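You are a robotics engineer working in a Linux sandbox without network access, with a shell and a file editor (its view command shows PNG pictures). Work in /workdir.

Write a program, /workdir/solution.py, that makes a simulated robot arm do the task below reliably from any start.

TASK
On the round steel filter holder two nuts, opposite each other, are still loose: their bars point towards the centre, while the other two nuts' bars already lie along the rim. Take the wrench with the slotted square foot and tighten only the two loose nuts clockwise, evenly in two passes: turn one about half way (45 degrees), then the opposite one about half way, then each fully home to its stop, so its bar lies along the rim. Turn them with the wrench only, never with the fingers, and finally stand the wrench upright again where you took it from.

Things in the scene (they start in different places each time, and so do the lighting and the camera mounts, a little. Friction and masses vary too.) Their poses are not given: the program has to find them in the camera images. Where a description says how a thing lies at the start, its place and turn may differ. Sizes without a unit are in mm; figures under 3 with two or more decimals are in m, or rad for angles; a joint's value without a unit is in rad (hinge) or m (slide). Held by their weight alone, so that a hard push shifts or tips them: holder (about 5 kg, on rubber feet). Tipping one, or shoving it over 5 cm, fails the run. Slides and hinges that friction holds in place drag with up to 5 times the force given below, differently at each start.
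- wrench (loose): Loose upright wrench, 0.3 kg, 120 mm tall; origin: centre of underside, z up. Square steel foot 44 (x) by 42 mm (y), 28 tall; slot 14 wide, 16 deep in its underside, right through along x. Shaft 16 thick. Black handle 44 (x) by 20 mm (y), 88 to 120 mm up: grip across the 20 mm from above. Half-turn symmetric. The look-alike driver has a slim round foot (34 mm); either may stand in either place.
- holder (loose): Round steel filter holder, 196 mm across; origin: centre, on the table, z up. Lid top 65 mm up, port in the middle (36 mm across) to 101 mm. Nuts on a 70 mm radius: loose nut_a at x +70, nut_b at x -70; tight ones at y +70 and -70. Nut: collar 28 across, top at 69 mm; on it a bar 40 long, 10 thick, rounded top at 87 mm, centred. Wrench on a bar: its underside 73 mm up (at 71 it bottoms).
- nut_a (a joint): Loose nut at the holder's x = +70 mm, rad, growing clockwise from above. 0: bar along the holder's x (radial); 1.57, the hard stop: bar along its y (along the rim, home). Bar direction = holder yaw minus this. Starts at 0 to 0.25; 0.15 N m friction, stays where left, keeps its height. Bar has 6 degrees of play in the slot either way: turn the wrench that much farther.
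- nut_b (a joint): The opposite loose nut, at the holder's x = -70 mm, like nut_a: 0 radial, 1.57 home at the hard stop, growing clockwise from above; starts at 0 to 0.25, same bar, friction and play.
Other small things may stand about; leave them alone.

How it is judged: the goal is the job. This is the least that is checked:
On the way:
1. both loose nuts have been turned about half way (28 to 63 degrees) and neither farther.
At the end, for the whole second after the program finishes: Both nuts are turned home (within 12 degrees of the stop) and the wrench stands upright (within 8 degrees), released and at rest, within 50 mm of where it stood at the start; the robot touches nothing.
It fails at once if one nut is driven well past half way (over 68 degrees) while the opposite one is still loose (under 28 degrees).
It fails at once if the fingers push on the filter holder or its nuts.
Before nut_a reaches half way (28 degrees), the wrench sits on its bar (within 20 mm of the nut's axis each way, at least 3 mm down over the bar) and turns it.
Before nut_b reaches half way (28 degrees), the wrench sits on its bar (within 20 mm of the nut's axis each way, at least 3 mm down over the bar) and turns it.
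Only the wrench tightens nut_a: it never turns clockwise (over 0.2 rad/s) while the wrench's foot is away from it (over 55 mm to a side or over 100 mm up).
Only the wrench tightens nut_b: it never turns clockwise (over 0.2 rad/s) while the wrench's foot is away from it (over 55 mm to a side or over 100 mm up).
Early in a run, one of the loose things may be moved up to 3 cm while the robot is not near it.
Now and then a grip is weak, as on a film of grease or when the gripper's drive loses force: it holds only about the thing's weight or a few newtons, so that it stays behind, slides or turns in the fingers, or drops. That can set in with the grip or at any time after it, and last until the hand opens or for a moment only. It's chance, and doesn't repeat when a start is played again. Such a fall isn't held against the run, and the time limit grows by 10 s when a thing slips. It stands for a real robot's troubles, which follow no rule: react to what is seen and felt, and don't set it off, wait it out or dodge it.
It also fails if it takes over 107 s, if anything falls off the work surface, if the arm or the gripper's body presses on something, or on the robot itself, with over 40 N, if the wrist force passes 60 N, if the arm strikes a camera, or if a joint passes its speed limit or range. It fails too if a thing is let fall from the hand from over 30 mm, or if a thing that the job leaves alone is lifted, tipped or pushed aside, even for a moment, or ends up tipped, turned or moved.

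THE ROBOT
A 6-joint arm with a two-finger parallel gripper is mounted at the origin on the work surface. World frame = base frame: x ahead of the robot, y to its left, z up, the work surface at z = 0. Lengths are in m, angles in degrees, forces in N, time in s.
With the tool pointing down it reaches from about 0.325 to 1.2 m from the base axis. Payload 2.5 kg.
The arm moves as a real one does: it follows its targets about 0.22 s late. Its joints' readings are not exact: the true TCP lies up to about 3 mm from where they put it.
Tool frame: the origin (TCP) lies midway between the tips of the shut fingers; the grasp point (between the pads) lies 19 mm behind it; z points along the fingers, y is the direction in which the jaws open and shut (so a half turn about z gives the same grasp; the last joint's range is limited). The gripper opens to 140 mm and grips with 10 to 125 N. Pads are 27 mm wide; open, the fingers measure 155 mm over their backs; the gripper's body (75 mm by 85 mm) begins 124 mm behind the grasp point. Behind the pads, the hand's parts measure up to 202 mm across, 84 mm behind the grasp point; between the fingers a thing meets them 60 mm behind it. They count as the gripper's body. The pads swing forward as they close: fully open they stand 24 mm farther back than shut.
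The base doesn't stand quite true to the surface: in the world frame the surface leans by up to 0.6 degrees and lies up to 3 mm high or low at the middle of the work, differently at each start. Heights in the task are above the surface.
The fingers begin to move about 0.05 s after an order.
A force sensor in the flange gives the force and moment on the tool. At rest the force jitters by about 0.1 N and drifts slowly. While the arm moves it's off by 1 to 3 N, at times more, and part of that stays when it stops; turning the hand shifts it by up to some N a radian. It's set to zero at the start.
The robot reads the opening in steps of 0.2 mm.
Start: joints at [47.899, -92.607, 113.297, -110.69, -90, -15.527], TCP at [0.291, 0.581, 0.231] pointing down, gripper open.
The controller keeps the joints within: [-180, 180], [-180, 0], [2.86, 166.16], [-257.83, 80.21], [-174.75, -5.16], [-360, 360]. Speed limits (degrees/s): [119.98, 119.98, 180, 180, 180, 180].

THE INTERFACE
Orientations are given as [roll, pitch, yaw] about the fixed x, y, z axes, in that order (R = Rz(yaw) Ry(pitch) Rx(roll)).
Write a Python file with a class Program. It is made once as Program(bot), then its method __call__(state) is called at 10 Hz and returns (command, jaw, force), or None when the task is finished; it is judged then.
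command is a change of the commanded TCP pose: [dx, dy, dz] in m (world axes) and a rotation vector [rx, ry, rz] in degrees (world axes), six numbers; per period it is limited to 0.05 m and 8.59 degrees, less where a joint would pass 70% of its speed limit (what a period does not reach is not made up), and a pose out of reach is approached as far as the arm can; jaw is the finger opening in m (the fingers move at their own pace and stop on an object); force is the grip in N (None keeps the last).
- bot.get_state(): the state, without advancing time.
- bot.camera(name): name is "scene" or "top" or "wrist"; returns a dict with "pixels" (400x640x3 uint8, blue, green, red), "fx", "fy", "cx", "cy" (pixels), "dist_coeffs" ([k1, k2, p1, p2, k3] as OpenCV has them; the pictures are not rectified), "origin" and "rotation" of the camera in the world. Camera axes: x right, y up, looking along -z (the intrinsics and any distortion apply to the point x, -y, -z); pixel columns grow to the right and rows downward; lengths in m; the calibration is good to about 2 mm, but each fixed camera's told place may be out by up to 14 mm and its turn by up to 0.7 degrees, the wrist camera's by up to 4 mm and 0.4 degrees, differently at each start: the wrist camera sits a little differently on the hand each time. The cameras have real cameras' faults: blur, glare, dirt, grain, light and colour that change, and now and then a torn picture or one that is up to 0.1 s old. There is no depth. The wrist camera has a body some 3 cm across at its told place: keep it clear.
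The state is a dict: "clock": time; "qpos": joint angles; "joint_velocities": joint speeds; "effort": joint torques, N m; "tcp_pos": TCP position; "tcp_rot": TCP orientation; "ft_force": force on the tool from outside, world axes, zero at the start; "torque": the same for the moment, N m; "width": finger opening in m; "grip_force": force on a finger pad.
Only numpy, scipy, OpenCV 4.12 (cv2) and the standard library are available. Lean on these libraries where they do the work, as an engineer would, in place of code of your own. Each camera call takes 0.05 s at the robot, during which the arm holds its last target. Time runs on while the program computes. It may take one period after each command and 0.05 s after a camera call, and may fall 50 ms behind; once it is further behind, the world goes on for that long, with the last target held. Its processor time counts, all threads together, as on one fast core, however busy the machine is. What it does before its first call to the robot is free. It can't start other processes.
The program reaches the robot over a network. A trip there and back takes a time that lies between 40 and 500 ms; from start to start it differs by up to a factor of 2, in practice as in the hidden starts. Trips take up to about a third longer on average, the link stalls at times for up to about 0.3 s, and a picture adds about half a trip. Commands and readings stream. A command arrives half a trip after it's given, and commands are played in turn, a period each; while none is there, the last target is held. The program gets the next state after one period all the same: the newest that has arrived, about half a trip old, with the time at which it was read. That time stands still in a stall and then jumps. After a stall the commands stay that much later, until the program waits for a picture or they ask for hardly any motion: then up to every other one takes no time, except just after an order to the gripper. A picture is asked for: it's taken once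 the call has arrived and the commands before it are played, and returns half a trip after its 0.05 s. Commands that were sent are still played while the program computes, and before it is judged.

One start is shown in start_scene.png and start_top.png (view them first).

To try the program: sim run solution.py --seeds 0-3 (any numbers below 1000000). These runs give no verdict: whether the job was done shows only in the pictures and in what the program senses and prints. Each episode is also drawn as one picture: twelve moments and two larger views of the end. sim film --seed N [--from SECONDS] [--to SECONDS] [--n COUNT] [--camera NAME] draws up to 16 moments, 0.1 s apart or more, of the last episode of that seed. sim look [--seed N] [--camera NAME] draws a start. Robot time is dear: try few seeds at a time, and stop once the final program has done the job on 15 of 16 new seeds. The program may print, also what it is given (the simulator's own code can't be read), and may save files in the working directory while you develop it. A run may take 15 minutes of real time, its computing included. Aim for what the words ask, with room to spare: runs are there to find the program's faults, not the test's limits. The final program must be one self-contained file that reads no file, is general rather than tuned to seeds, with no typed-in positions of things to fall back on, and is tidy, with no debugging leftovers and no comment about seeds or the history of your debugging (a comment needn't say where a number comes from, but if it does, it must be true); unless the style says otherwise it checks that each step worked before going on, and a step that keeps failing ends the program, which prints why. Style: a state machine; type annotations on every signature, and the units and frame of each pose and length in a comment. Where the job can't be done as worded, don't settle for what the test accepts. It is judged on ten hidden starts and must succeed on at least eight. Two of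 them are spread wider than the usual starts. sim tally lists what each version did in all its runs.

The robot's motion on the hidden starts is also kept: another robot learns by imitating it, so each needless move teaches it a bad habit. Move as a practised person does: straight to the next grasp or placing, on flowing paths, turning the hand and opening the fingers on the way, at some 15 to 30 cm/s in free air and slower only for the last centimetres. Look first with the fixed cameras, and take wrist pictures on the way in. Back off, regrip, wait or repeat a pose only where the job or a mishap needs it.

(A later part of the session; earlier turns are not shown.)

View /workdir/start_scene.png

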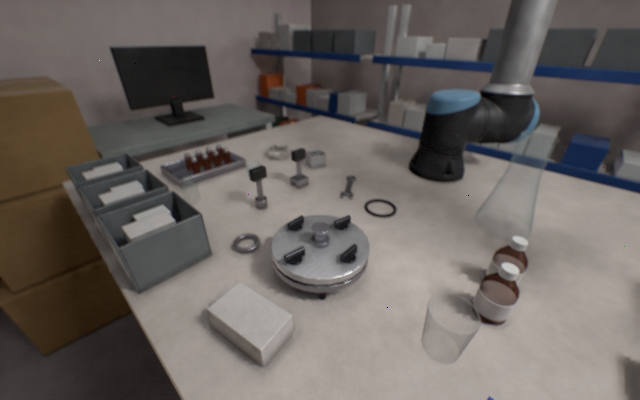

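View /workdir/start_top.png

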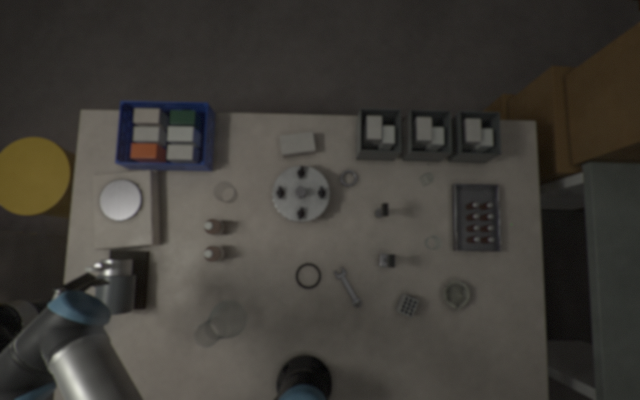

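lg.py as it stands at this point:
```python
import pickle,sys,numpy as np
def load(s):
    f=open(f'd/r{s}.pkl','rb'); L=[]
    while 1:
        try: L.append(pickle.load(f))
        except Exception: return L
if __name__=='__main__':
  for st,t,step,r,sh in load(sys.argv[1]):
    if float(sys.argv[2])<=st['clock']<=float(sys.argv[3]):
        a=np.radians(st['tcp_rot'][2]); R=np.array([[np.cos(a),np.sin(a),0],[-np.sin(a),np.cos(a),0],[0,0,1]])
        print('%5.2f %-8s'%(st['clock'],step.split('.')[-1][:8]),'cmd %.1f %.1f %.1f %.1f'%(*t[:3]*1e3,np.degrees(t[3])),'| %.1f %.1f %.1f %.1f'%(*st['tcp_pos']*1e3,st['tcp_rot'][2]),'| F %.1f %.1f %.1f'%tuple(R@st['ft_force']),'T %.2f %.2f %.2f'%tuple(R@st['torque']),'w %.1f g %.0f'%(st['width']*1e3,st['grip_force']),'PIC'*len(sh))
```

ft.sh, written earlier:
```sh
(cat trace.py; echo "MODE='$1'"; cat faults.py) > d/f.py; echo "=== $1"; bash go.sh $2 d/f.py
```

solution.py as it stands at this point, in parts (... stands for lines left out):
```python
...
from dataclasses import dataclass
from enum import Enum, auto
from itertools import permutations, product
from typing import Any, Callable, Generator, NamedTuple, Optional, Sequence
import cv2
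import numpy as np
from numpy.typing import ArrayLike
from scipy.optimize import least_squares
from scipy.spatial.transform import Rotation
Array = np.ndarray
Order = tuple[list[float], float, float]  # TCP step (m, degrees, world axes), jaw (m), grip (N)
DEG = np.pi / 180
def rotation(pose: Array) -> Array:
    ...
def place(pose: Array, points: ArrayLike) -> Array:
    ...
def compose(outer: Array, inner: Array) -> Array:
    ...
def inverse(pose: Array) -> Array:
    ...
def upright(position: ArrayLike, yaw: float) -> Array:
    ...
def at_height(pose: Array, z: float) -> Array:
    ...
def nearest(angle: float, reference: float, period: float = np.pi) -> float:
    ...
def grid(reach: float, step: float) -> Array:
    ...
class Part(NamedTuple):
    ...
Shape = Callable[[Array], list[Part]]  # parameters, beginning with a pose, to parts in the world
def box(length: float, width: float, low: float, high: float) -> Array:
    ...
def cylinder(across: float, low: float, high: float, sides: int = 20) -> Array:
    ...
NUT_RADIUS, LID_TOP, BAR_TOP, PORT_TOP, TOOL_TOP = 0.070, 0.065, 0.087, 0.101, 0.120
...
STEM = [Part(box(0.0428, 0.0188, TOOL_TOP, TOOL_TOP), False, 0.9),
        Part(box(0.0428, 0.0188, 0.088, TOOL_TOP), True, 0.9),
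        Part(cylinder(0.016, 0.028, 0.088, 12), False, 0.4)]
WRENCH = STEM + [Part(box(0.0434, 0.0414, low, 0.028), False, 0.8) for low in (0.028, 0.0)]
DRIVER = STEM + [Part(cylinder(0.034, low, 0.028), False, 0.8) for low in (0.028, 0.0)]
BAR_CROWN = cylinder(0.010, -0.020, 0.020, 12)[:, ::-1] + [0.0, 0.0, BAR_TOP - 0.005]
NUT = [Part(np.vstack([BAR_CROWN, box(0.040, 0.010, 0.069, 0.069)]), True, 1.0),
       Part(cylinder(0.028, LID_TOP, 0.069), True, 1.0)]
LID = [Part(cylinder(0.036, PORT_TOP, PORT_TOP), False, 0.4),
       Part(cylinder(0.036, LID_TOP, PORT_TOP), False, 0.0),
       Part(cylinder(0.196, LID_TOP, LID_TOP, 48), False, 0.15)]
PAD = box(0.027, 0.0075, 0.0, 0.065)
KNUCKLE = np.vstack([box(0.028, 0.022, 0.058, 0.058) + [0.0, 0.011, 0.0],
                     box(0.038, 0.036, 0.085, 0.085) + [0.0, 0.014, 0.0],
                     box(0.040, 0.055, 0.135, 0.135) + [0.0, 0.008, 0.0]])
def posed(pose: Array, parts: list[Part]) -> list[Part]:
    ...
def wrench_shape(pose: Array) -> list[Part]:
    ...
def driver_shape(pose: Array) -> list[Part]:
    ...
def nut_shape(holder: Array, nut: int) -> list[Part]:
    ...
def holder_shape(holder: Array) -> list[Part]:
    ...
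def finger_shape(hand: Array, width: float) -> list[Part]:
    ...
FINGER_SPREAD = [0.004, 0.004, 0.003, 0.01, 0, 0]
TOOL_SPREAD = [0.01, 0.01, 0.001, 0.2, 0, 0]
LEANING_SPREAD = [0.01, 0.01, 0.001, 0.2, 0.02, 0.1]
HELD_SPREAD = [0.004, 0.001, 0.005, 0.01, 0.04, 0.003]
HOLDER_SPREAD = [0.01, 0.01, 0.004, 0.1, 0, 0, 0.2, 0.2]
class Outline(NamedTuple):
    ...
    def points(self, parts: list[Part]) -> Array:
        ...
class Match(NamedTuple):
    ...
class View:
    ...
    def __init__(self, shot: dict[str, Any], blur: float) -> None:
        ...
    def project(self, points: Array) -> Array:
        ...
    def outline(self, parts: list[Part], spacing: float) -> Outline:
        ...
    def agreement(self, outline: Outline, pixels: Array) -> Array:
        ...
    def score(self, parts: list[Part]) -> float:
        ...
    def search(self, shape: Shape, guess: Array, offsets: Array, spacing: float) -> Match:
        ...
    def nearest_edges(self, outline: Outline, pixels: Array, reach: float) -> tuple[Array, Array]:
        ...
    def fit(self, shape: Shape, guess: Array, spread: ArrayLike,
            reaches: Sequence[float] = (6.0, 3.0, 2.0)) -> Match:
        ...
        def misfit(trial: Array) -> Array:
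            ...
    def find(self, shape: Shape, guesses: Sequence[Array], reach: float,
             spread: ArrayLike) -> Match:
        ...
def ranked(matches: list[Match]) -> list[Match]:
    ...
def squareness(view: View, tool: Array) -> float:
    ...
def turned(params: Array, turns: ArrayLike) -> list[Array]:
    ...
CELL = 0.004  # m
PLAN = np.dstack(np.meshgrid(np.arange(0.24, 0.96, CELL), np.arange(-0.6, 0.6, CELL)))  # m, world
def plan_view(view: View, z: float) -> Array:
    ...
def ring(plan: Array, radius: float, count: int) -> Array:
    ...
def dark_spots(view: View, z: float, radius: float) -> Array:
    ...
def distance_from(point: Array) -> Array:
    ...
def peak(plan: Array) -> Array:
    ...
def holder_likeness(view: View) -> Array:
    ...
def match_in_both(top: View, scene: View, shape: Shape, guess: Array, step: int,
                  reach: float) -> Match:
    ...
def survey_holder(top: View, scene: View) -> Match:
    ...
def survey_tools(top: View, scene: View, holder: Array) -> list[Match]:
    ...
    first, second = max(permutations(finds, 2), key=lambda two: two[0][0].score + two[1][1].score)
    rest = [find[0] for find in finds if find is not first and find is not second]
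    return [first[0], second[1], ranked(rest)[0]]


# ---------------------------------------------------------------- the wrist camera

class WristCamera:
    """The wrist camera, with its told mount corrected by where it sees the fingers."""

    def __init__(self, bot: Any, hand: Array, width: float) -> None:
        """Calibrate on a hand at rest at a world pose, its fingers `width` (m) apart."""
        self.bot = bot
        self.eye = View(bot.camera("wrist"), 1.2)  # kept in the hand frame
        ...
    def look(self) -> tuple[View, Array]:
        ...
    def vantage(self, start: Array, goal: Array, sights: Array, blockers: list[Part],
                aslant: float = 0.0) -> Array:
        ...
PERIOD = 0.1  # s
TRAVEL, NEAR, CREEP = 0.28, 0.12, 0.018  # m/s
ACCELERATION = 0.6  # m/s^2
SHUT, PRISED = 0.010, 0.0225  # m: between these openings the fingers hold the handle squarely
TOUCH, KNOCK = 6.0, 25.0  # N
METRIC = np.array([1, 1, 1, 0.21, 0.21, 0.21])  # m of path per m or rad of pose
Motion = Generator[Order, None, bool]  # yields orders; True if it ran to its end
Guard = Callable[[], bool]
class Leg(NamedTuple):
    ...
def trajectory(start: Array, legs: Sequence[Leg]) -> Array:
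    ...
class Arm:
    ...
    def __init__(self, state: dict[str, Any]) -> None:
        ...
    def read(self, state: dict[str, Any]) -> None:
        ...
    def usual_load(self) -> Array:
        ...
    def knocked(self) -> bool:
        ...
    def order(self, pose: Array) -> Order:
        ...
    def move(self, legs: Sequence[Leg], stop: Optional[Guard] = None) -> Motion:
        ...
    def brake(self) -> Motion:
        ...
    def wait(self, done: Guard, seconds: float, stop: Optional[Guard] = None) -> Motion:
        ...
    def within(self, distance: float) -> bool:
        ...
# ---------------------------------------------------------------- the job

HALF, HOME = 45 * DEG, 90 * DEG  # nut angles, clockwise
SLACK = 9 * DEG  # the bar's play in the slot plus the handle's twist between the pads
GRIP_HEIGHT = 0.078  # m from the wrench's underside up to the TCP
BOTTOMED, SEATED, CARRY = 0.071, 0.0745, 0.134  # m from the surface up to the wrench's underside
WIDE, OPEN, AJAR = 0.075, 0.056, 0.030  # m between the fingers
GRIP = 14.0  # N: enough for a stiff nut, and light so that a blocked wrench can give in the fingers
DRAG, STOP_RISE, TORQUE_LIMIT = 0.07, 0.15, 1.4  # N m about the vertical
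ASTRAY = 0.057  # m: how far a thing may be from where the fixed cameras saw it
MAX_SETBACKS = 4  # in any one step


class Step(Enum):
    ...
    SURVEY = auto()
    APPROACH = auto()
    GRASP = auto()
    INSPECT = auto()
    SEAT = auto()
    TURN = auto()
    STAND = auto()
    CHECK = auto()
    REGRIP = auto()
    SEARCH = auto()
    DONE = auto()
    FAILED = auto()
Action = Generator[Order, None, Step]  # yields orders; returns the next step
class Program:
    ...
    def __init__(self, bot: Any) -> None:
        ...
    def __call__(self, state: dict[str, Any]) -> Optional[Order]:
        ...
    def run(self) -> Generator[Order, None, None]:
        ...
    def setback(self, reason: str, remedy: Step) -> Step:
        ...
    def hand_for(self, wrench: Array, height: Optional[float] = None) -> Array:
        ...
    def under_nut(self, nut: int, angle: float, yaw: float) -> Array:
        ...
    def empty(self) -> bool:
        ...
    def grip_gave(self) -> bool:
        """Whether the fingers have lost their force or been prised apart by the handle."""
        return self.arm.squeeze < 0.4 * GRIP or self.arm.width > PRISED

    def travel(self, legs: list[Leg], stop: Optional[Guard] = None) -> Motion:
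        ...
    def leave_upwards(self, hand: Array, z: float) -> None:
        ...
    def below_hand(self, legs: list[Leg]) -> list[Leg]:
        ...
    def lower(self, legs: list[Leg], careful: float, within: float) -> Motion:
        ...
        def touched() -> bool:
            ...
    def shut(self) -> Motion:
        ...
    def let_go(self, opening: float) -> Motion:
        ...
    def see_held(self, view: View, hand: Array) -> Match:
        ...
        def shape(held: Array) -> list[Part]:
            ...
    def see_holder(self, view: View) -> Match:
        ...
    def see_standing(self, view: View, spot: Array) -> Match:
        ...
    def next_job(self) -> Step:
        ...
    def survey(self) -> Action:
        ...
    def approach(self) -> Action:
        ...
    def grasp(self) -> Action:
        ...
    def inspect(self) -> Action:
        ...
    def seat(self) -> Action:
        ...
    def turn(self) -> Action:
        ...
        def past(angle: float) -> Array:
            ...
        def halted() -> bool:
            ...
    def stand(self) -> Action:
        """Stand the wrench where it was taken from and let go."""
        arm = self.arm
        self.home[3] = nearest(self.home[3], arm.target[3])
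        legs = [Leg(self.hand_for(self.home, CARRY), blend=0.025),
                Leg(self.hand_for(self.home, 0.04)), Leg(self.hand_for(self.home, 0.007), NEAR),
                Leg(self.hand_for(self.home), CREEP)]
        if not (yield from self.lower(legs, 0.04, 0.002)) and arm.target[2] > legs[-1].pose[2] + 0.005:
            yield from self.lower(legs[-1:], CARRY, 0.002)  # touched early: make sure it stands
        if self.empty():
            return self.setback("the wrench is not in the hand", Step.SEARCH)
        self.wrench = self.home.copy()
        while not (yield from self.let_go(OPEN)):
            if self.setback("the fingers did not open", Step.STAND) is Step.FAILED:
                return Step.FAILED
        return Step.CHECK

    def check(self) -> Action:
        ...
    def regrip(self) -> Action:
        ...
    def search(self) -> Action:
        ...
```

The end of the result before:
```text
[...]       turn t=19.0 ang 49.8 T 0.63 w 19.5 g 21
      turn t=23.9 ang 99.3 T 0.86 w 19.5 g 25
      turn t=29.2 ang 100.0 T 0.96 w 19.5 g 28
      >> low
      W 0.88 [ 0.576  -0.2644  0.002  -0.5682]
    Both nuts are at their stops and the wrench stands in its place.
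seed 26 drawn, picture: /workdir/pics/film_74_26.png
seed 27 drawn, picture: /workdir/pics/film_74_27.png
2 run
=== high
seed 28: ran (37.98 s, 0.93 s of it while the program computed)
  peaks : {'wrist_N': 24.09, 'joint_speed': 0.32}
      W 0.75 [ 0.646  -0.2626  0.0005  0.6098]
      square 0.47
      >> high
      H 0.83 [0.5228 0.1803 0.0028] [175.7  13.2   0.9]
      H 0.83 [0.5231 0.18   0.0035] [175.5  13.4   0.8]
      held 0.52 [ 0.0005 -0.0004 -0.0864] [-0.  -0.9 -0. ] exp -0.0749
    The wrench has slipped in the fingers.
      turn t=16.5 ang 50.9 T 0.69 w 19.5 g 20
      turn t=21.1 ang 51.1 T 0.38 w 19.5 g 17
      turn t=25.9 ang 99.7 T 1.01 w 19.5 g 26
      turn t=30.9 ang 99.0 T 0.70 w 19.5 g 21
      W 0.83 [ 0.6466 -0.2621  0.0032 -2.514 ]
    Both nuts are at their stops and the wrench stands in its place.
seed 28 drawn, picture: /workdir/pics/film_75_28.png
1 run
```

```bash
cd /workdir; python3 - <<'E'
from lg import *
L=load(7); F=np.array([l[0]['ft_force'][2] for l in L]); Z=np.array([l[0]['tcp_pos'][2] for l in L])
i=max((i for i in range(9,len(L)) if Z[i]<Z[i-1]-5e-4 and Z[i]>.085),key=lambda i:F[i]-np.median(F[i-8:i-3])); t=L[i][0]['clock']
import os; os.system(f'python3 lg.py 7 {t-.45} {t+.45}')
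s=open('p3.py').read()
s=s.replace("GRIP = 14.0","GRIP = 12.0").replace("0.4 * GRIP","0.6 * GRIP")
s=s.replace("""Leg(self.hand_for(self.home, 0.04)), Leg(self.hand_for(self.home, 0.007), NEAR),
                Leg(self.hand_for(self.home), CREEP)]""","""Leg(self.hand_for(self.home, 0.022)), Leg(self.hand_for(self.home), 1.5 * CREEP)]""")
open('p3.py','w').write(s)
E
bash ft.sh swap_low 26; awk 'length>100{print FNR": "$0}' solution.py; sed -n '/- the arm$/,$p' solution.py
```

```text
12.45 SEAT     cmd 550.7 190.5 152.5 -39.2 | 550.5 190.4 162.3 -39.2 | F 1.0 -5.1 -1.8 T -0.10 -0.04 -0.07 w 19.4 g 25 
12.55 SEAT     cmd 550.7 190.5 152.5 -39.2 | 550.5 190.5 159.3 -39.2 | F 0.9 -4.4 -2.9 T -0.08 -0.03 -0.05 w 19.4 g 25 
12.64 SEAT     cmd 550.7 190.5 152.5 -39.2 | 550.5 190.5 156.7 -39.2 | F 1.1 -3.4 -2.5 T -0.08 -0.03 -0.06 w 19.4 g 25 
12.75 TURN     cmd 550.7 190.5 152.5 -40.1 | 550.5 190.5 154.3 -39.2 | F 1.2 -3.8 -2.4 T -0.08 -0.04 -0.05 w 19.4 g 25 
12.85 TURN     cmd 550.7 190.5 152.5 -42.1 | 550.8 190.5 153.6 -39.2 | F -0.2 -4.9 6.9 T -0.52 0.56 -0.05 w 19.4 g 26 
12.95 TURN     cmd 550.7 190.4 152.5 -45.7 | 551.2 190.5 153.5 -39.2 | F -0.9 -5.3 10.6 T -0.67 0.81 -0.05 w 19.4 g 26 
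13.05 TURN     cmd 550.6 190.4 152.5 -50.4 | 551.3 190.6 153.4 -39.3 | F -1.0 -5.5 11.9 T -0.65 0.88 -0.03 w 19.4 g 27 
13.15 TURN     cmd 550.6 190.3 152.5 -55.3 | 551.4 190.6 153.4 -40.0 | F -0.4 -5.1 11.6 T -0.37 0.58 -0.03 w 19.4 g 27 
13.24 TURN     cmd 550.5 190.2 152.5 -60.2 | 551.5 190.6 153.4 -41.5 | F 0.8 -4.5 10.7 T -0.19 0.27 -0.03 w 19.4 g 26 
=== swap_low
seed 26: ran (39.12 s, 0.92 s of it while the program computed)
  peaks : {'wrist_N': 54.7, 'joint_speed': 0.44}
      W 0.62 [ 0.5889 -0.335   0.0002 -0.2912]
      square -0.50
    APPROACH: this is not the wrench; going on with APPROACH.
      W 0.45 [ 0.4237 -0.2643 -0.0001 -0.0588]
      square 0.35
    APPROACH: no clear sight of the wrench; going on with APPROACH.
      W 0.83 [ 0.4225 -0.2636 -0.0012 -0.0922]
      square 0.58
      H 0.72 [ 0.4697 -0.1166 -0.0005] [16.3  7.6  2.8]
      H 0.71 [ 0.4697 -0.117  -0.0009] [16.   7.8  2.6]
      held 0.46 [ 0.002  -0.0006 -0.0731] [0.  0.8 0.2] exp -0.0777
      turn t=15.3 ang 49.9 T 0.71 w 19.7 g 22
      turn t=19.9 ang 49.7 T 0.58 w 19.7 g 18
      turn t=24.8 ang 99.2 T 0.96 w 19.7 g 24
      turn t=30.1 ang 98.8 T 0.81 w 19.7 g 22
      >> low
      W 0.78 [ 0.4205 -0.262  -0.0009 -0.1071]
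    Both nuts are at their stops and the wrench stands in its place.
seed 26 drawn, picture: /workdir/pics/film_76_26.png
1 run
457:         cost = (np.hypot(*(spots - start[:3])[:, :2].T) + 1.1 * np.hypot(*(spots - goal[:3])[:, :2].T)
719:             for z in np.linspace(arm.target[2], arm.target[2] + rise, 2 + int(abs(rise) / 0.03))[1:]:
968:         if not (yield from self.lower(legs, 0.04, 0.002)) and arm.target[2] > legs[-1].pose[2] + 0.005:
# ---------------------------------------------------------------- the arm

PERIOD = 0.1  # s
TRAVEL, NEAR, CREEP = 0.28, 0.12, 0.018  # m/s
ACCELERATION = 0.6  # m/s^2
SHUT, PRISED = 0.010, 0.0225  # m: between these openings the fingers hold the handle squarely
TOUCH, KNOCK = 6.0, 25.0  # N
METRIC = np.array([1, 1, 1, 0.21, 0.21, 0.21])  # m of path per m or rad of pose

Motion = Generator[Order, None, bool]  # yields orders; True if it ran to its end
Guard = Callable[[], bool]


class Leg(NamedTuple):
    """One straight piece of a path."""
    pose: Array  # of the hand at its end, world
    speed: float = TRAVEL  # m/s
    blend: float = 0.0  # m before its end at which the path starts to curve into the next leg


def trajectory(start: Array, legs: Sequence[Leg]) -> Array:
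    """Hand poses (world), one a period, along legs with rounded corners, from rest to rest."""
    corners = np.array([start] + [leg.pose for leg in legs]) * METRIC
    points, limits = [corners[:1]], [[0.0]]
    share = np.linspace(0, 1, 41)[1:, None]
    for i, leg in enumerate(legs, 1):
        here, corner = points[-1][-1], corners[i]
        back, on = here - corner, corners[min(i + 1, len(legs))] - corner
        enter = corner + back * min(1.0, leg.blend / (np.linalg.norm(back) + 1e-9))
        last = i + 1 >= len(legs) or legs[i].blend == 0
        leave = corner + on * min(1.0 if last else 0.5, leg.blend / (np.linalg.norm(on) + 1e-9))
        points += [here + share * (enter - here),
                   corner + (1 - share) ** 2 * (enter - corner) + share ** 2 * (leave - corner)]
        limits.append(np.full(2 * len(share), leg.speed))
    path, speed = np.vstack(points), np.concatenate(limits)
    distinct = np.r_[True, np.linalg.norm(np.diff(path, axis=0), axis=1) > 1e-7]
    path, speed = path[distinct], speed[distinct]
    if len(path) < 3:
        return corners[-1:] / METRIC
    gaps = np.linalg.norm(np.diff(path, axis=0), axis=1)
    bend = np.linalg.norm(np.diff(np.diff(path, axis=0) / gaps[:, None], axis=0), axis=1)
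    speed[1:-1] = np.minimum(speed[1:-1], np.sqrt(ACCELERATION * (gaps[1:] + gaps[:-1])
                                                  / (bend + 1e-9)))
    speed[-1] = 0.0
    along = np.r_[0, np.cumsum(gaps)]
    speed = np.sqrt((speed ** 2 + 2 * ACCELERATION * np.abs(along - along[:, None])).min(1))
    clock = np.r_[0, np.cumsum(2 * gaps / (speed[1:] + speed[:-1]))]
    ticks = np.linspace(0, clock[-1], int(np.ceil(clock[-1] / PERIOD)) + 1)[1:]
    return np.array([np.interp(ticks, clock, column) for column in path.T]).T / METRIC


class Arm:
    """Keeps the commanded hand pose and the newest readings, and turns paths into orders."""

    def __init__(self, state: dict[str, Any]) -> None:
        self.loads: list[Array] = []
        self.jaw = float(state["width"])  # commanded opening, m
        self.last_hold: Optional[Array] = None  # hand pose (world) when it last held something
        self.read(state)
        self.target = self.hand.copy()  # commanded hand pose, world
        self.grip = 10.0  # N
        self.pace = np.zeros(6)  # the last order's change of pose

    def read(self, state: dict[str, Any]) -> None:
        """Take in the robot's state."""
        tool = Rotation.from_euler("xyz", state["tcp_rot"], degrees=True).as_matrix()
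        angles = Rotation.from_matrix(tool * [1, -1, -1]).as_euler("ZYX")
        self.hand = np.r_[state["tcp_pos"], angles]  # measured hand pose, world
        self.width = float(state["width"])  # m
        self.squeeze = float(state["grip_force"])  # N
        self.load = np.r_[state["ft_force"], state["torque"]]  # N and N m, world axes
        if self.width > SHUT and self.jaw < SHUT:
            self.last_hold = self.hand
        self.loads = self.loads[-4:] + [self.load]

    def usual_load(self) -> Array:
        """The load (N and N m, world axes) over the last half second."""
        return np.median(self.loads, axis=0)

    def knocked(self) -> bool:
        """Whether the force has just jumped."""
        return bool(np.linalg.norm((self.load - self.loads[0])[:3]) > KNOCK)

    def order(self, pose: Array) -> Order:
        """The order that takes the commanded hand pose to `pose` (world) in one period."""
        turn = Rotation.from_matrix(rotation(pose) @ rotation(self.target).T)
        step = np.r_[pose[:3] - self.target[:3], turn.as_rotvec(degrees=True)]
        self.pace, self.target = pose - self.target, pose.copy()
        return step.tolist(), self.jaw, self.grip

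    def move(self, legs: Sequence[Leg], stop: Optional[Guard] = None) -> Motion:
        """Follow a path, unless `stop` breaks it off."""
        for pose in trajectory(self.target, legs):
            if stop and stop():
                return False
            yield self.order(pose)
        return True

    def brake(self) -> Motion:
        """Come to rest smoothly, without going any lower, after a path was broken off."""
        for _ in range(3):
            pose = self.target + self.pace / 2
            yield self.order(at_height(pose, max(pose[2], self.target[2])))
        return True

    def wait(self, done: Guard, seconds: float, stop: Optional[Guard] = None) -> Motion:
        """Hold the target until `done`, for at most `seconds`, unless `stop` breaks it off."""
        for _ in range(round(seconds / PERIOD)):
            if stop and stop():
                return False
            if done():
                return True
            yield self.order(self.target)
        return False

    def within(self, distance: float) -> bool:
        """Whether the hand has come within a distance (m) of its target."""
        gap = self.target - self.hand
        gap[3] = nearest(gap[3], 0.0, 2 * np.pi)
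        return bool(np.linalg.norm(gap * METRIC) < distance)


# ---------------------------------------------------------------- the job

HALF, HOME = 45 * DEG, 90 * DEG  # nut angles, clockwise
SLACK = 9 * DEG  # the bar's play in the slot plus the handle's twist between the pads
GRIP_HEIGHT = 0.078  # m from the wrench's underside up to the TCP
BOTTOMED, SEATED, CARRY = 0.071, 0.0745, 0.134  # m from the surface up to the wrench's underside
WIDE, OPEN, AJAR = 0.075, 0.056, 0.030  # m between the fingers
GRIP = 12.0  # N: enough for a stiff nut, and light so that a blocked wrench can give in the fingers
DRAG, STOP_RISE, TORQUE_LIMIT = 0.07, 0.15, 1.4  # N m about the vertical
ASTRAY = 0.057  # m: how far a thing may be from where the fixed cameras saw it
MAX_SETBACKS = 4  # in any one step


class Step(Enum):
    """States of the job; each is carried out by the Program method of the same name."""
    SURVEY = auto()
    APPROACH = auto()
    GRASP = auto()
    INSPECT = auto()
    SEAT = auto()
    TURN = auto()
    STAND = auto()
    CHECK = auto()
    REGRIP = auto()
    SEARCH = auto()
    DONE = auto()
    FAILED = auto()


Action = Generator[Order, None, Step]  # yields orders; returns the next step


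class Program:
    """The state machine."""

    def __init__(self, bot: Any) -> None:
        cv2.setNumThreads(1)
        self.bot = bot
        self.arm = Arm(bot.get_state())
        self.camera: WristCamera
        self.holder = np.zeros(8)  # world pose, then the loose nuts' angles (rad, clockwise)
        self.wrench = np.zeros(6)  # world pose at which the wrench was last seen or put
        self.others: list[Array] = []  # world poses of what else might be the wrench
        self.home: Optional[Array] = None  # world pose the wrench was first taken from
        self.held = np.zeros(6)  # the wrench's pose in the hand frame
        self.way_out: list[Leg] = []  # how the next path has to begin
        self.nut: Optional[int] = None  # the loose nut whose turn it is
        self.tight = [False, False]  # whether each loose nut's stop has been felt
        self.slipped = False  # whether the grip needs renewing
        self.setbacks = dict.fromkeys(Step, 0)
        self.step = Step.SURVEY
        self.orders = self.run()

    def __call__(self, state: dict[str, Any]) -> Optional[Order]:
        self.arm.read(state)
        return next(self.orders, None)

    def run(self) -> Generator[Order, None, None]:
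        """Carry out steps until the job is done or given up."""
        while self.step not in (Step.DONE, Step.FAILED):
            self.step = yield from getattr(self, self.step.name.lower())()

    def setback(self, reason: str, remedy: Step) -> Step:
        """Report that the current step failed; give up if it keeps failing."""
        self.setbacks[self.step] += 1
        if self.setbacks[self.step] > MAX_SETBACKS:
            print(f"Giving up in {self.step.name}: {reason}.")
            return Step.FAILED
        print(f"{self.step.name}: {reason}; going on with {remedy.name}.")
        return remedy

    # ------------------------------------------------------------ helpers

    def hand_for(self, wrench: Array, height: Optional[float] = None) -> Array:
        """Hand pose (world) that puts the wrench at a world pose, or a height (m) over it."""
        hand = compose(wrench, inverse(self.held))
        hand[2] += height or 0.0
        hand[3] = nearest(hand[3], wrench[3], 2 * np.pi)
        return hand

    def under_nut(self, nut: int, angle: float, yaw: float) -> Array:
        """World pose on the surface under a nut, along its bar at `angle`, near `yaw` (rad)."""
        centre = place(self.holder, [NUT_RADIUS * (1 - 2 * nut), 0.0, 0.0])
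        return upright(centre, nearest(self.holder[3] - angle, yaw))

    def empty(self) -> bool:
        """Whether the fingers have shut on nothing."""
        return self.arm.width < SHUT

    def grip_gave(self) -> bool:
        """Whether the fingers have lost their force or been prised apart by the handle."""
        return self.arm.squeeze < 0.6 * GRIP or self.arm.width > PRISED

    def travel(self, legs: list[Leg], stop: Optional[Guard] = None) -> Motion:
        """Leave the last place by its way out and flow on into a path."""
        legs, self.way_out = self.way_out + legs, []
        return (yield from self.arm.move(legs, stop))

    def leave_upwards(self, hand: Array, z: float) -> None:
        """Have the next path rise from a hand pose to height z (m, world) first."""
        self.way_out.append(Leg(at_height(hand, max(z, hand[2])), blend=0.025))

    def below_hand(self, legs: list[Leg]) -> list[Leg]:
        """A way down, less the legs that a hand already over its end has passed."""
        hand = self.arm.target
        if self.way_out or np.linalg.norm(hand[:2] - legs[-1].pose[:2]) > 0.01:
            return legs
        return [leg for leg in legs[:-1] if leg.pose[2] < hand[2]] + legs[-1:]

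    def lower(self, legs: list[Leg], careful: float, within: float) -> Motion:
        """Follow a path that ends going down. On touching anything, hold there and return False.

        Contact is looked for most keenly in the last `careful` (m); the path is over once the
        hand is `within` (m) of its end.
        """
        arm, end = self.arm, legs[-1].pose
        free = arm.usual_load()[2]

        def touched() -> bool:
            nonlocal free
            over = np.linalg.norm(arm.hand[:2] - end[:2]) < 0.03
            close = over and arm.hand[2] < end[2] + careful
            if not close:
                free = arm.usual_load()[2]
            return self.empty() or (over and arm.load[2] - free > (TOUCH if close else 2 * TOUCH))

        if (yield from self.travel(self.below_hand(legs), touched)):
            yield from arm.wait(lambda: arm.within(within) or touched(), 2.0)
        if not touched():
            return True
        if self.empty():
            yield from arm.brake()
        else:
            rise = arm.hand[2] + 0.001 - arm.target[2]
            for z in np.linspace(arm.target[2], arm.target[2] + rise, 2 + int(abs(rise) / 0.03))[1:]:
                yield arm.order(at_height(arm.target, z))
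            yield from arm.wait(lambda: arm.load[2] - free < TOUCH and arm.within(0.002), 1.0)
        return False

    def shut(self) -> Motion:
        """Close the fingers; True if they hold the handle squarely."""
        arm = self.arm
        arm.jaw, arm.grip, self.slipped = 0.0, GRIP, False
        return (yield from arm.wait(lambda: not self.grip_gave(), 1.5, self.empty))

    def let_go(self, opening: float) -> Motion:
        """Open the fingers to `opening` (m); True once they have."""
        self.arm.jaw = opening
        return (yield from self.arm.wait(lambda: self.arm.width > opening - 0.004, 1.5))

    def see_held(self, view: View, hand: Array) -> Match:
< truncated lines 309-328 >
...               for angle in range(0, 16 if first else 91, 3)]
            holder = max(trials, key=lambda trial: view.score(nut_shape(trial, nut)))
        score, holder = view.fit(holder_shape, holder, HOLDER_SPREAD, (2.5, 2.0))
        return Match(min(score, *(view.score(nut_shape(holder, nut)) for nut in (0, 1))), holder)

    def see_standing(self, view: View, spot: Array) -> Match:
        """The wrench's world pose, if it stands on the surface near a spot (m) or on a nut."""
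        guess = upright([*spot[:2], self.holder[2]], 0.0)
        finds = [view.find(wrench_shape, turned(guess, range(0, 180, 12)), 0.075, TOOL_SPREAD)]
        for nut in (0, 1):
            base = self.under_nut(nut, 0.0, 0.0)
            if np.linalg.norm(base[:2] - spot[:2]) < 0.05:
                guesses = [np.r_[base[:2], base[2] + BOTTOMED, yaw * DEG, 0, lean * DEG]
                           for yaw in range(0, 180, 10) for lean in (-8, -4, 0, 4, 8)]
                finds.append(view.find(wrench_shape, guesses, 0.012, LEANING_SPREAD))
        return ranked(finds)[0]

    def next_job(self) -> Step:
        """Choose the nut to turn: any still loose, else any not yet tight, in their order."""
        order = [self.nut, 1 - self.nut]
        todo = ([nut for nut in order if self.holder[6 + nut] < HALF - 10 * DEG]
                + [nut for nut in order if not self.tight[nut]])
        if not todo:
            return Step.STAND
        self.nut = todo[0]
        return Step.SEAT

    # ------------------------------------------------------------ steps

    def survey(self) -> Action:
        """Find the holder and the tools with the fixed cameras; calibrate the wrist camera."""
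        top, scene = (View(self.bot.camera(name), 0.8) for name in ("top", "scene"))
        self.camera = WristCamera(self.bot, self.arm.hand, self.arm.width)
        holder = survey_holder(top, scene)
        tools = survey_tools(top, scene, holder.params)
        self.holder = holder.params
        self.wrench, *self.others = [tool.params for tool in tools]
        ease = 0.04 * self.setbacks[Step.SURVEY]
        for name, match, least in (("fingers", self.camera.fingers, 0.84), ("holder", holder, 0.62),
                                   ("wrench", tools[0], 0.55), ("driver", tools[1], 0.55)):
            if match.score < least - ease:
                yield self.arm.order(self.arm.target)
                return self.setback(f"no clear sight of the {name}", Step.SURVEY)
        return Step.APPROACH

    def approach(self) -> Action:
        """Swing over to the wrench and, on the way in, make sure of it and of its pose."""
        arm, start = self.arm, self.arm.target
        self.wrench[3] = nearest(self.wrench[3], start[3])
        sights = place(self.wrench, [[0, 0, 0], [0, 0, TOOL_TOP]])
        look = self.camera.vantage(start, at_height(self.wrench, TOOL_TOP + 0.06), sights,
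                                   finger_shape(np.zeros(6), OPEN),
                                   0.12 + 0.015 * self.setbacks[Step.APPROACH])
        via = at_height((start + look) / 2, start[2])
        via[:2] *= (np.hypot(*start[:2]) + np.hypot(*look[:2])) / 2 / np.hypot(*via[:2])
        arm.jaw = OPEN
        yield from self.travel([Leg(via, blend=1.0), Leg(look)])
        view, hand = self.camera.look()
        view.blockers = finger_shape(hand, OPEN)
        guesses = turned(self.wrench, range(-84, 90, 12))
        score, seen = view.find(wrench_shape, guesses, ASTRAY, TOOL_SPREAD)
        square = squareness(view, seen)
        if score > 0.42:
            self.wrench = seen
        if score > 0.55 and square > 0.1:
            return Step.GRASP
        if (square < -0.08) if score > 0.42 else self.setbacks[Step.APPROACH]:
            self.wrench, *self.others = self.others + [self.wrench]
            return self.setback("this is not the wrench", Step.APPROACH)
        return self.setback("no clear sight of the wrench", Step.APPROACH)

    def grasp(self) -> Action:
        """Take the standing wrench by its handle."""
        arm = self.arm
        self.held = upright([0, 0, -GRIP_HEIGHT], 0)
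        self.wrench[3] = nearest(self.wrench[3], arm.target[3])
        if self.home is None:
            self.home = self.wrench.copy()
        hand = self.hand_for(self.wrench)
        legs = [Leg(self.hand_for(self.wrench, 0.085), blend=0.1),
                Leg(self.hand_for(self.wrench, 0.052)), Leg(hand, NEAR)]
        if not (yield from self.lower(legs, 0.05, 0.012)):
            return self.setback("the fingers touched something", Step.SEARCH)
        if not (yield from self.shut()):
            if self.empty() or arm.width > PRISED:
                return self.setback("the fingers missed the handle", Step.SEARCH)
            yield from self.let_go(AJAR)
            return self.setback("the grip is weak", Step.GRASP)
        self.leave_upwards(hand, self.holder[2] + CARRY + GRIP_HEIGHT)
        return Step.STAND if all(self.tight) else Step.INSPECT

    def inspect(self) -> Action:
        """Carry the wrench to the holder; on the way in, measure the nuts and the wrench's foot."""
        arm, first = self.arm, self.nut is None
        yaw = nearest(self.holder[3] - self.holder[6 + (self.nut or 0)], arm.target[3])
        sights = place(self.holder, cylinder(2 * NUT_RADIUS, BAR_TOP, BAR_TOP, 4))
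        extra = 0.015 * self.setbacks[Step.INSPECT] + (0.0 if first else 0.02)  # m
        height = self.holder[2] + CARRY + GRIP_HEIGHT + extra
        look = self.camera.vantage(arm.target, upright([*self.holder[:2], height], yaw), sights,
                                   finger_shape(np.zeros(6), 0.02) + wrench_shape(self.held))
        if not (yield from self.travel([Leg(look)], self.empty)):
            yield from arm.brake()
        sightings: list[Array] = []
        for _ in range(4):  # a torn or stale picture is outvoted by the next ones
            if self.empty():
                return self.setback("the wrench is not in the hand", Step.SEARCH)
            view, hand = self.camera.look()
            view.blockers = finger_shape(hand, 0.02) + wrench_shape(compose(hand, self.held))
            score, holder = self.see_holder(view)
            if score < 0.45:
                continue
            if any(np.linalg.norm(holder[:2] - other[:2]) < 0.0015
                   and np.abs(holder[3:] - other[3:]).max() < 3 * DEG for other in sightings):
                break
            sightings.append(holder)
        else:
            if sightings:
                self.holder[:2] = sightings[-1][:2]
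            return self.setback("no clear sight of the nuts", Step.INSPECT)

        self.holder = holder
        if first:  # the holder shows the surface's height better than the small wrench does
            self.held[2] += holder[2] - self.wrench[2]
            self.home[2] = holder[2]
            self.nut = int(place(inverse(holder), hand[:3])[0] < 0)
        seen = self.see_held(view, hand).params
        if abs(seen[2] - self.held[2]) > 0.011 or abs(seen[4]) > 4 * DEG:
            print("The wrench has slipped in the fingers.")
            self.held, self.slipped = seen, True
        else:  # only the foot's place along the line of sight is in doubt
            sight = seen[:3] - self.camera.eye.origin
            self.held[:2] = (seen[:3] + sight * (self.held[2] - seen[2]) / sight[2])[:2]
        return self.next_job()

    def seat(self) -> Action:
        """Lower the slot over the bar of the nut whose turn it is."""
        arm = self.arm
        base = self.under_nut(self.nut, self.holder[6 + self.nut], arm.target[3])
        legs = [Leg(self.hand_for(base, CARRY), blend=0.04),
                Leg(self.hand_for(base, BAR_TOP + 0.005)), Leg(self.hand_for(base, SEATED), CREEP)]
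        if self.slipped:  # its height in the hand is uncertain, so feel for the bottom
            legs[-1] = Leg(self.hand_for(base, BOTTOMED - 0.01), CREEP / 2)
        reached = yield from self.lower(legs, 0.03, 0.004)
        if self.empty():
            return self.setback("the wrench is not in the hand", Step.SEARCH)
        if not reached:
            height = arm.target[2] - self.hand_for(base)[2]
            if height > BAR_TOP - 0.005:
                seen = self.see_held(*self.camera.look()).params
                if seen[2] < self.held[2] - 0.008:
                    self.held, self.slipped = seen, True
                    return self.setback("the wrench has slid in the fingers", Step.SEAT)
                self.leave_upwards(arm.target, self.hand_for(base, CARRY)[2])
                self.slipped = True
                remedy = Step.STAND if self.setbacks[Step.SEAT] == 2 else Step.INSPECT
                return self.setback("the slot did not go over the bar", remedy)
            self.held[2] = base[2] + BOTTOMED + 0.001 - arm.target[2]
            self.slipped |= height > SEATED + 0.004
        self.wrench = at_height(base, base[2] + BOTTOMED)
        return Step.REGRIP if self.slipped or self.grip_gave() else Step.TURN

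    def turn(self) -> Action:
        """Turn the nut half way or, in the second pass, until its stop is felt."""
        arm, nut = self.arm, self.nut
        goal = HALF if min(self.holder[6:]) < HALF - 10 * DEG else HOME
        start = at_height(self.wrench, arm.target[2] + self.held[2])
        along = self.under_nut(nut, goal, start[3])[3]  # the wrench's yaw along the finished bar
        rest = arm.usual_load()
        dragging: list[float] = []  # torques (N m) felt while the nut should be turning

        def past(angle: float) -> Array:
            return self.hand_for(upright(start[:3], along - angle))

        def halted() -> bool:
            yaw = nearest(arm.hand[3], along, 2 * np.pi)
            torque = arm.load[5] - rest[5]
            if self.grip_gave() or arm.knocked() or torque > TORQUE_LIMIT:
                return True
            self.wrench[3] = yaw
            if along - yaw < 5 * DEG or goal == HALF or not dragging:
                if start[3] - yaw > SLACK + 3 * DEG:
                    dragging.append(torque)
                return False
            return torque > np.median(dragging[-5:]) + STOP_RISE

        legs = ([Leg(past(SLACK), 0.19)] if goal == HALF else
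                [Leg(past(SLACK - 2 * DEG), 0.19), Leg(past(SLACK + 11 * DEG), 0.025)])
        if (yield from arm.move(legs, halted)):
            yield from arm.wait(lambda: arm.within(0.02 if goal == HALF else 0.004), 2.0, halted)
        stopped, beyond = halted(), along - self.wrench[3]
        if self.grip_gave():
            return self.setback("the grip gave way", Step.REGRIP)

        at_stop = goal == HOME and stopped and beyond > 4 * DEG
        eased = past(beyond - SLACK if stopped and not at_stop else 0.0)
        self.way_out = [Leg(eased, blend=0.004)]
        self.leave_upwards(eased, self.holder[2] + CARRY - self.held[2])
        self.holder[6 + nut], self.wrench[3] = goal, eased[3]
        if stopped and not at_stop:
            return self.setback("the wrench jammed", Step.INSPECT)
        if goal == HOME and not at_stop:
            return self.setback("the nut's stop was not felt", Step.INSPECT)
        if goal == HALF and np.median(dragging or [0.0]) < DRAG:
            return self.setback("the nut's drag was not felt", Step.INSPECT)
        self.tight[nut], self.nut = at_stop, 1 - nut
        return self.next_job()

    def stand(self) -> Action:
        """Stand the wrench where it was taken from and let go."""
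        arm = self.arm
        self.home[3] = nearest(self.home[3], arm.target[3])
        legs = [Leg(self.hand_for(self.home, CARRY), blend=0.025),
                Leg(self.hand_for(self.home, 0.022)), Leg(self.hand_for(self.home), 1.5 * CREEP)]
        if not (yield from self.lower(legs, 0.04, 0.002)) and arm.target[2] > legs[-1].pose[2] + 0.005:
            yield from self.lower(legs[-1:], CARRY, 0.002)  # touched early: make sure it stands
        if self.empty():
            return self.setback("the wrench is not in the hand", Step.SEARCH)
        self.wrench = self.home.copy()
        while not (yield from self.let_go(OPEN)):
            if self.setback("the fingers did not open", Step.STAND) is Step.FAILED:
                return Step.FAILED
        return Step.CHECK

    def check(self) -> Action:
        """Rise clear of the wrench and see that it stands."""
        yield from self.travel([Leg(at_height(self.arm.target, self.home[2] + TOOL_TOP + 0.06))])
        view, hand = self.camera.look()
        view.blockers = finger_shape(hand, OPEN)
        score, seen = view.find(wrench_shape, turned(self.home, (-10, 0, 10)), 0.02, TOOL_SPREAD)
        if score < 0.45:
            remedy = Step.SEARCH if self.setbacks[Step.CHECK] % 2 else Step.CHECK
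            return self.setback("the wrench is not seen standing", remedy)
        self.wrench = seen
        if not all(self.tight):
            return Step.GRASP
        print("Both nuts are at their stops and the wrench stands in its place.")
        return Step.DONE

    def regrip(self) -> Action:
        """Renew the grip while the wrench rests on a nut."""
        yield from self.let_go(max(AJAR, self.arm.width + 0.012))
        self.held = upright([0, self.held[1], -GRIP_HEIGHT], 0)
        yield from self.arm.move([Leg(self.hand_for(self.wrench), NEAR)])
        yield from self.arm.wait(lambda: self.arm.within(0.003), 2.0)
        if not (yield from self.shut()):
            return self.setback("no good grip on the handle", Step.SEARCH)
        yield from self.arm.move([Leg(self.hand_for(self.wrench, SEATED - BOTTOMED), CREEP)])
        return Step.TURN

    def search(self) -> Action:
        """Look for a lost wrench where the hand lost it and where it last stood."""
        arm, level = self.arm, self.holder[2]
        places = [self.wrench]
        if arm.last_hold is not None and np.linalg.norm((arm.last_hold - self.wrench)[:2]) > 0.04:
            places.insert(0, arm.last_hold)
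        self.way_out = []
        yield from self.let_go(WIDE)
        for spot in places:
            height = level + 0.25 + 0.02 * self.setbacks[Step.SEARCH]
            sights = np.array([[*spot[:2], z] for z in (level, level + BOTTOMED + TOOL_TOP)])
            look = self.camera.vantage(arm.target, upright([*spot[:2], height], arm.target[3]),
                                       sights, finger_shape(np.zeros(6), WIDE), 0.12)
            self.leave_upwards(arm.target, height)
            yield from self.travel([Leg(look)])
            view, hand = self.camera.look()
            view.blockers = finger_shape(hand, WIDE)
            score, seen = self.see_standing(view, spot)
            if score > 0.58 and squareness(view, seen) > 0.1:
                self.wrench = upright([*place(seen, [0, 0, 0.014])[:2], seen[2]], seen[3])
                return Step.GRASP
        return self.setback("the wrench is not standing here and may have toppled", Step.SEARCH)
```

```bash
cd /workdir; python3 - <<'E'
def rep(s,a,b):
    assert s.count(a)==1,a
    return s.replace(a,b)
s=open('p2.py').read()
s=rep(s,'''        cost = (np.hypot(*(spots - start[:3])[:, :2].T) + 1.1 * np.hypot(*(spots - goal[:3])[:, :2].T)
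                + 0.3 * (cramped ** 2).sum(1) + 3 * np.maximum(aslant - aside, 0)
                + (np.hypot(*spots[:, :2].T) < 0.36))
''','''        there, onward, radius = (np.linalg.norm(spots[:, :2] - point[:2], axis=1)
                                 for point in (start, goal, np.zeros(2)))
        cost = (there + 1.1 * onward + 0.3 * (cramped ** 2).sum(1)
                + 3 * np.maximum(aslant - aside, 0) + (radius < INNER_REACH))
''')
s=rep(s,"class WristCamera:","INNER_REACH = 0.36  # m from the base axis: the hand stays outside this when looking\n\n\nclass WristCamera:")
s=rep(s,"        self.grip = 10.0  # N\n","")
s=rep(s,"self.jaw, self.grip","self.jaw, GRIP")
s=rep(s,"TOUCH, KNOCK = 6.0, 25.0  # N\n","GRIP = 12.0  # N: enough for a stiff nut, and light so that a blocked wrench can give in the fingers\nTOUCH, KNOCK = 6.0, 25.0  # N of extra force at the wrist\n")
s=rep(s,"# the last order's change of pose","# the last order's change of pose, world")
s=rep(s,"    def wait(self",'''    def recoil(self) -> Motion:
        """At once take the target back to just above the height that the hand has reached."""
        z = self.hand[2] + 0.001
        periods = 1 + int(abs(z - self.target[2]) / (TRAVEL * PERIOD))
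        for height in np.linspace(self.target[2], z, periods + 1)[1:]:
            yield self.order(at_height(self.target, height))
        return True

    def wait(self''')
open('p2.py','w').write(s)
s=open('p3.py').read()
s=rep(s,"GRIP = 12.0  # N: enough for a stiff nut, and light so that a blocked wrench can give in the fingers\n","")
s=rep(s,'''        arm = self.arm
        arm.jaw, arm.grip, self.slipped = 0.0, GRIP, False
        return (yield from arm.wait(lambda: not self.grip_gave(), 1.5, self.empty))''','''        self.arm.jaw, self.slipped = 0.0, False
        return (yield from self.arm.wait(lambda: not self.grip_gave(), 1.3, self.empty))''')
a=s.index("            rise = arm.hand[2]"); b=s.index("            yield from arm.wait(lambda: arm.load[2] - free")
s=s[:a]+"            yield from arm.recoil()\n"+s[b:]
s=rep(s,"0.071, 0.0745,","0.071, 0.075,")
s=rep(s,"self.lower(legs, 0.03, 0.004)","self.lower(legs, 0.03, 0.003)")
s=rep(s,"height: Optional[float] = None","height: float = 0.0"); s=rep(s,"height or 0.0","height")
s=rep(s,"        if not (yield from self.lower(legs, 0.04, 0.002)) and arm","        reached = yield from self.lower(legs, 0.04, 0.002)\n        if not reached and not self.empty() and arm")
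s=rep(s,"remedy: Step) -> Step:","remedy: Step, patience: int = MAX_SETBACKS) -> Step:"); s=rep(s,"> MAX_SETBACKS:","> patience:")
s=rep(s,'''        return self.setback("the wrench is not standing here and may have toppled", Step.SEARCH)''','''        return self.setback("the wrench is not standing here and may have toppled", Step.SEARCH, 2)''')
s=rep(s,'''seen[2]], seen[3])
''','''seen[2]], seen[3])
                if all(self.tight) and np.linalg.norm((seen - self.home)[:3]) < 0.015:
                    return Step.DONE
''')
s=rep(s,'''        if not all(self.tight):
            return Step.GRASP
        print("Both nuts are at their stops and the wrench stands in its place.")
        return Step.DONE
''','''        return Step.DONE if all(self.tight) else Step.GRASP
''')
s=rep(s,'''self.step.name.lower())()
''','''self.step.name.lower())()
        if self.step is Step.DONE:
            print("Both nuts are at their stops and the wrench stands in its place.")
''')
s=rep(s,'''            if self.empty():
                return self.setback("the wrench is not in the hand", Step.SEARCH)
            view, hand = self.camera.look()
''','''            view, hand = self.camera.look()
            arm.read(self.bot.get_state())
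            if self.empty():
                return self.setback("the wrench is not in the hand", Step.SEARCH)
''')
s=rep(s,'''        if (square < -0.08) if score > 0.42 else self.setbacks[Step.APPROACH]:
''','''        round_foot = some_tool and square < -0.08
        nothing_again = not some_tool and self.setbacks[Step.APPROACH] > 0
        if round_foot or nothing_again:
''')
s=rep(s,"        if score > 0.42:\n","        some_tool = score > 0.42\n        if some_tool:\n")
s=rep(s,"        rest = arm.usual_load()\n","        rest = arm.usual_load()[5]  # N m about the vertical\n"); s=rep(s,"- rest[5]","- rest")
s=rep(s,"self.hand_for(base)[2]\n","self.hand_for(base)[2]  # m, of the foot over the surface\n")
open('p3.py','w').write(s)
E
cat p1.py p2.py p3.py > solution.py; awk 'length>100{print FNR": "$0}' solution.py; python3 -m pyflakes solution.py 2>&1 | head; sim run solution.py --seeds 1000-1007 | tee d/final.log | sed 's/(forces smoothed.*limit)//'
```

```text
solution.py:8:1: 'dataclasses.dataclass' imported but unused
seed 1000: ran (40.28 s, 0.8 s of it while the program computed)
  peaks : {'wrist_N': 35.05, 'joint_speed': 0.32}
  printed:
    The wrench has slipped in the fingers.
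    Both nuts are at their stops and the wrench stands in its place.
seed 1001: ran (34.89 s, 0.79 s of it while the program computed)
  peaks : {'wrist_N': 10.38, 'joint_speed': 0.3}
  printed:
    Both nuts are at their stops and the wrench stands in its place.
seed 1002: ran (34.92 s, 0.76 s of it while the program computed)
  peaks : {'wrist_N': 9.83, 'joint_speed': 0.31}
  printed:
    Both nuts are at their stops and the wrench stands in its place.
seed 1003: ran (36.57 s, 0.8 s of it while the program computed)
  peaks : {'wrist_N': 6.13, 'joint_speed': 0.28}
  printed:
    Both nuts are at their stops and the wrench stands in its place.
seed 1004: ran (34.88 s, 0.72 s of it while the program computed)
  peaks : {'wrist_N': 9.23, 'joint_speed': 0.3}
  printed:
    Both nuts are at their stops and the wrench stands in its place.
seed 1005: ran (34.73 s, 0.83 s of it while the program computed)
  peaks : {'wrist_N': 7.47, 'joint_speed': 0.36}
  printed:
    Both nuts are at their stops and the wrench stands in its place.
seed 1006: ran (37.03 s, 0.82 s of it while the program computed)
  peaks : {'wrist_N': 6.12, 'joint_speed': 0.32}
  printed:
    Both nuts are at their stops and the wrench stands in its place.
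seed 1007: ran (36.08 s, 0.83 s of it while the program computed)
  peaks : {'wrist_N': 8.26, 'joint_speed': 0.35}
  printed:
    Both nuts are at their stops and the wrench stands in its place.
seed 1000 drawn, picture: /workdir/pics/film_84_1000.png
seed 1001 drawn, picture: /workdir/pics/film_84_1001.png
seed 1002 drawn, picture: /workdir/pics/film_84_1002.png
seed 1003 drawn, picture: /workdir/pics/film_84_1003.png
seed 1004 drawn, picture: /workdir/pics/film_84_1004.png
seed 1005 drawn, picture: /workdir/pics/film_84_1005.png
seed 1006 drawn, picture: /workdir/pics/film_84_1006.png
seed 1007 drawn, picture: /workdir/pics/film_84_1007.png
8 run
```

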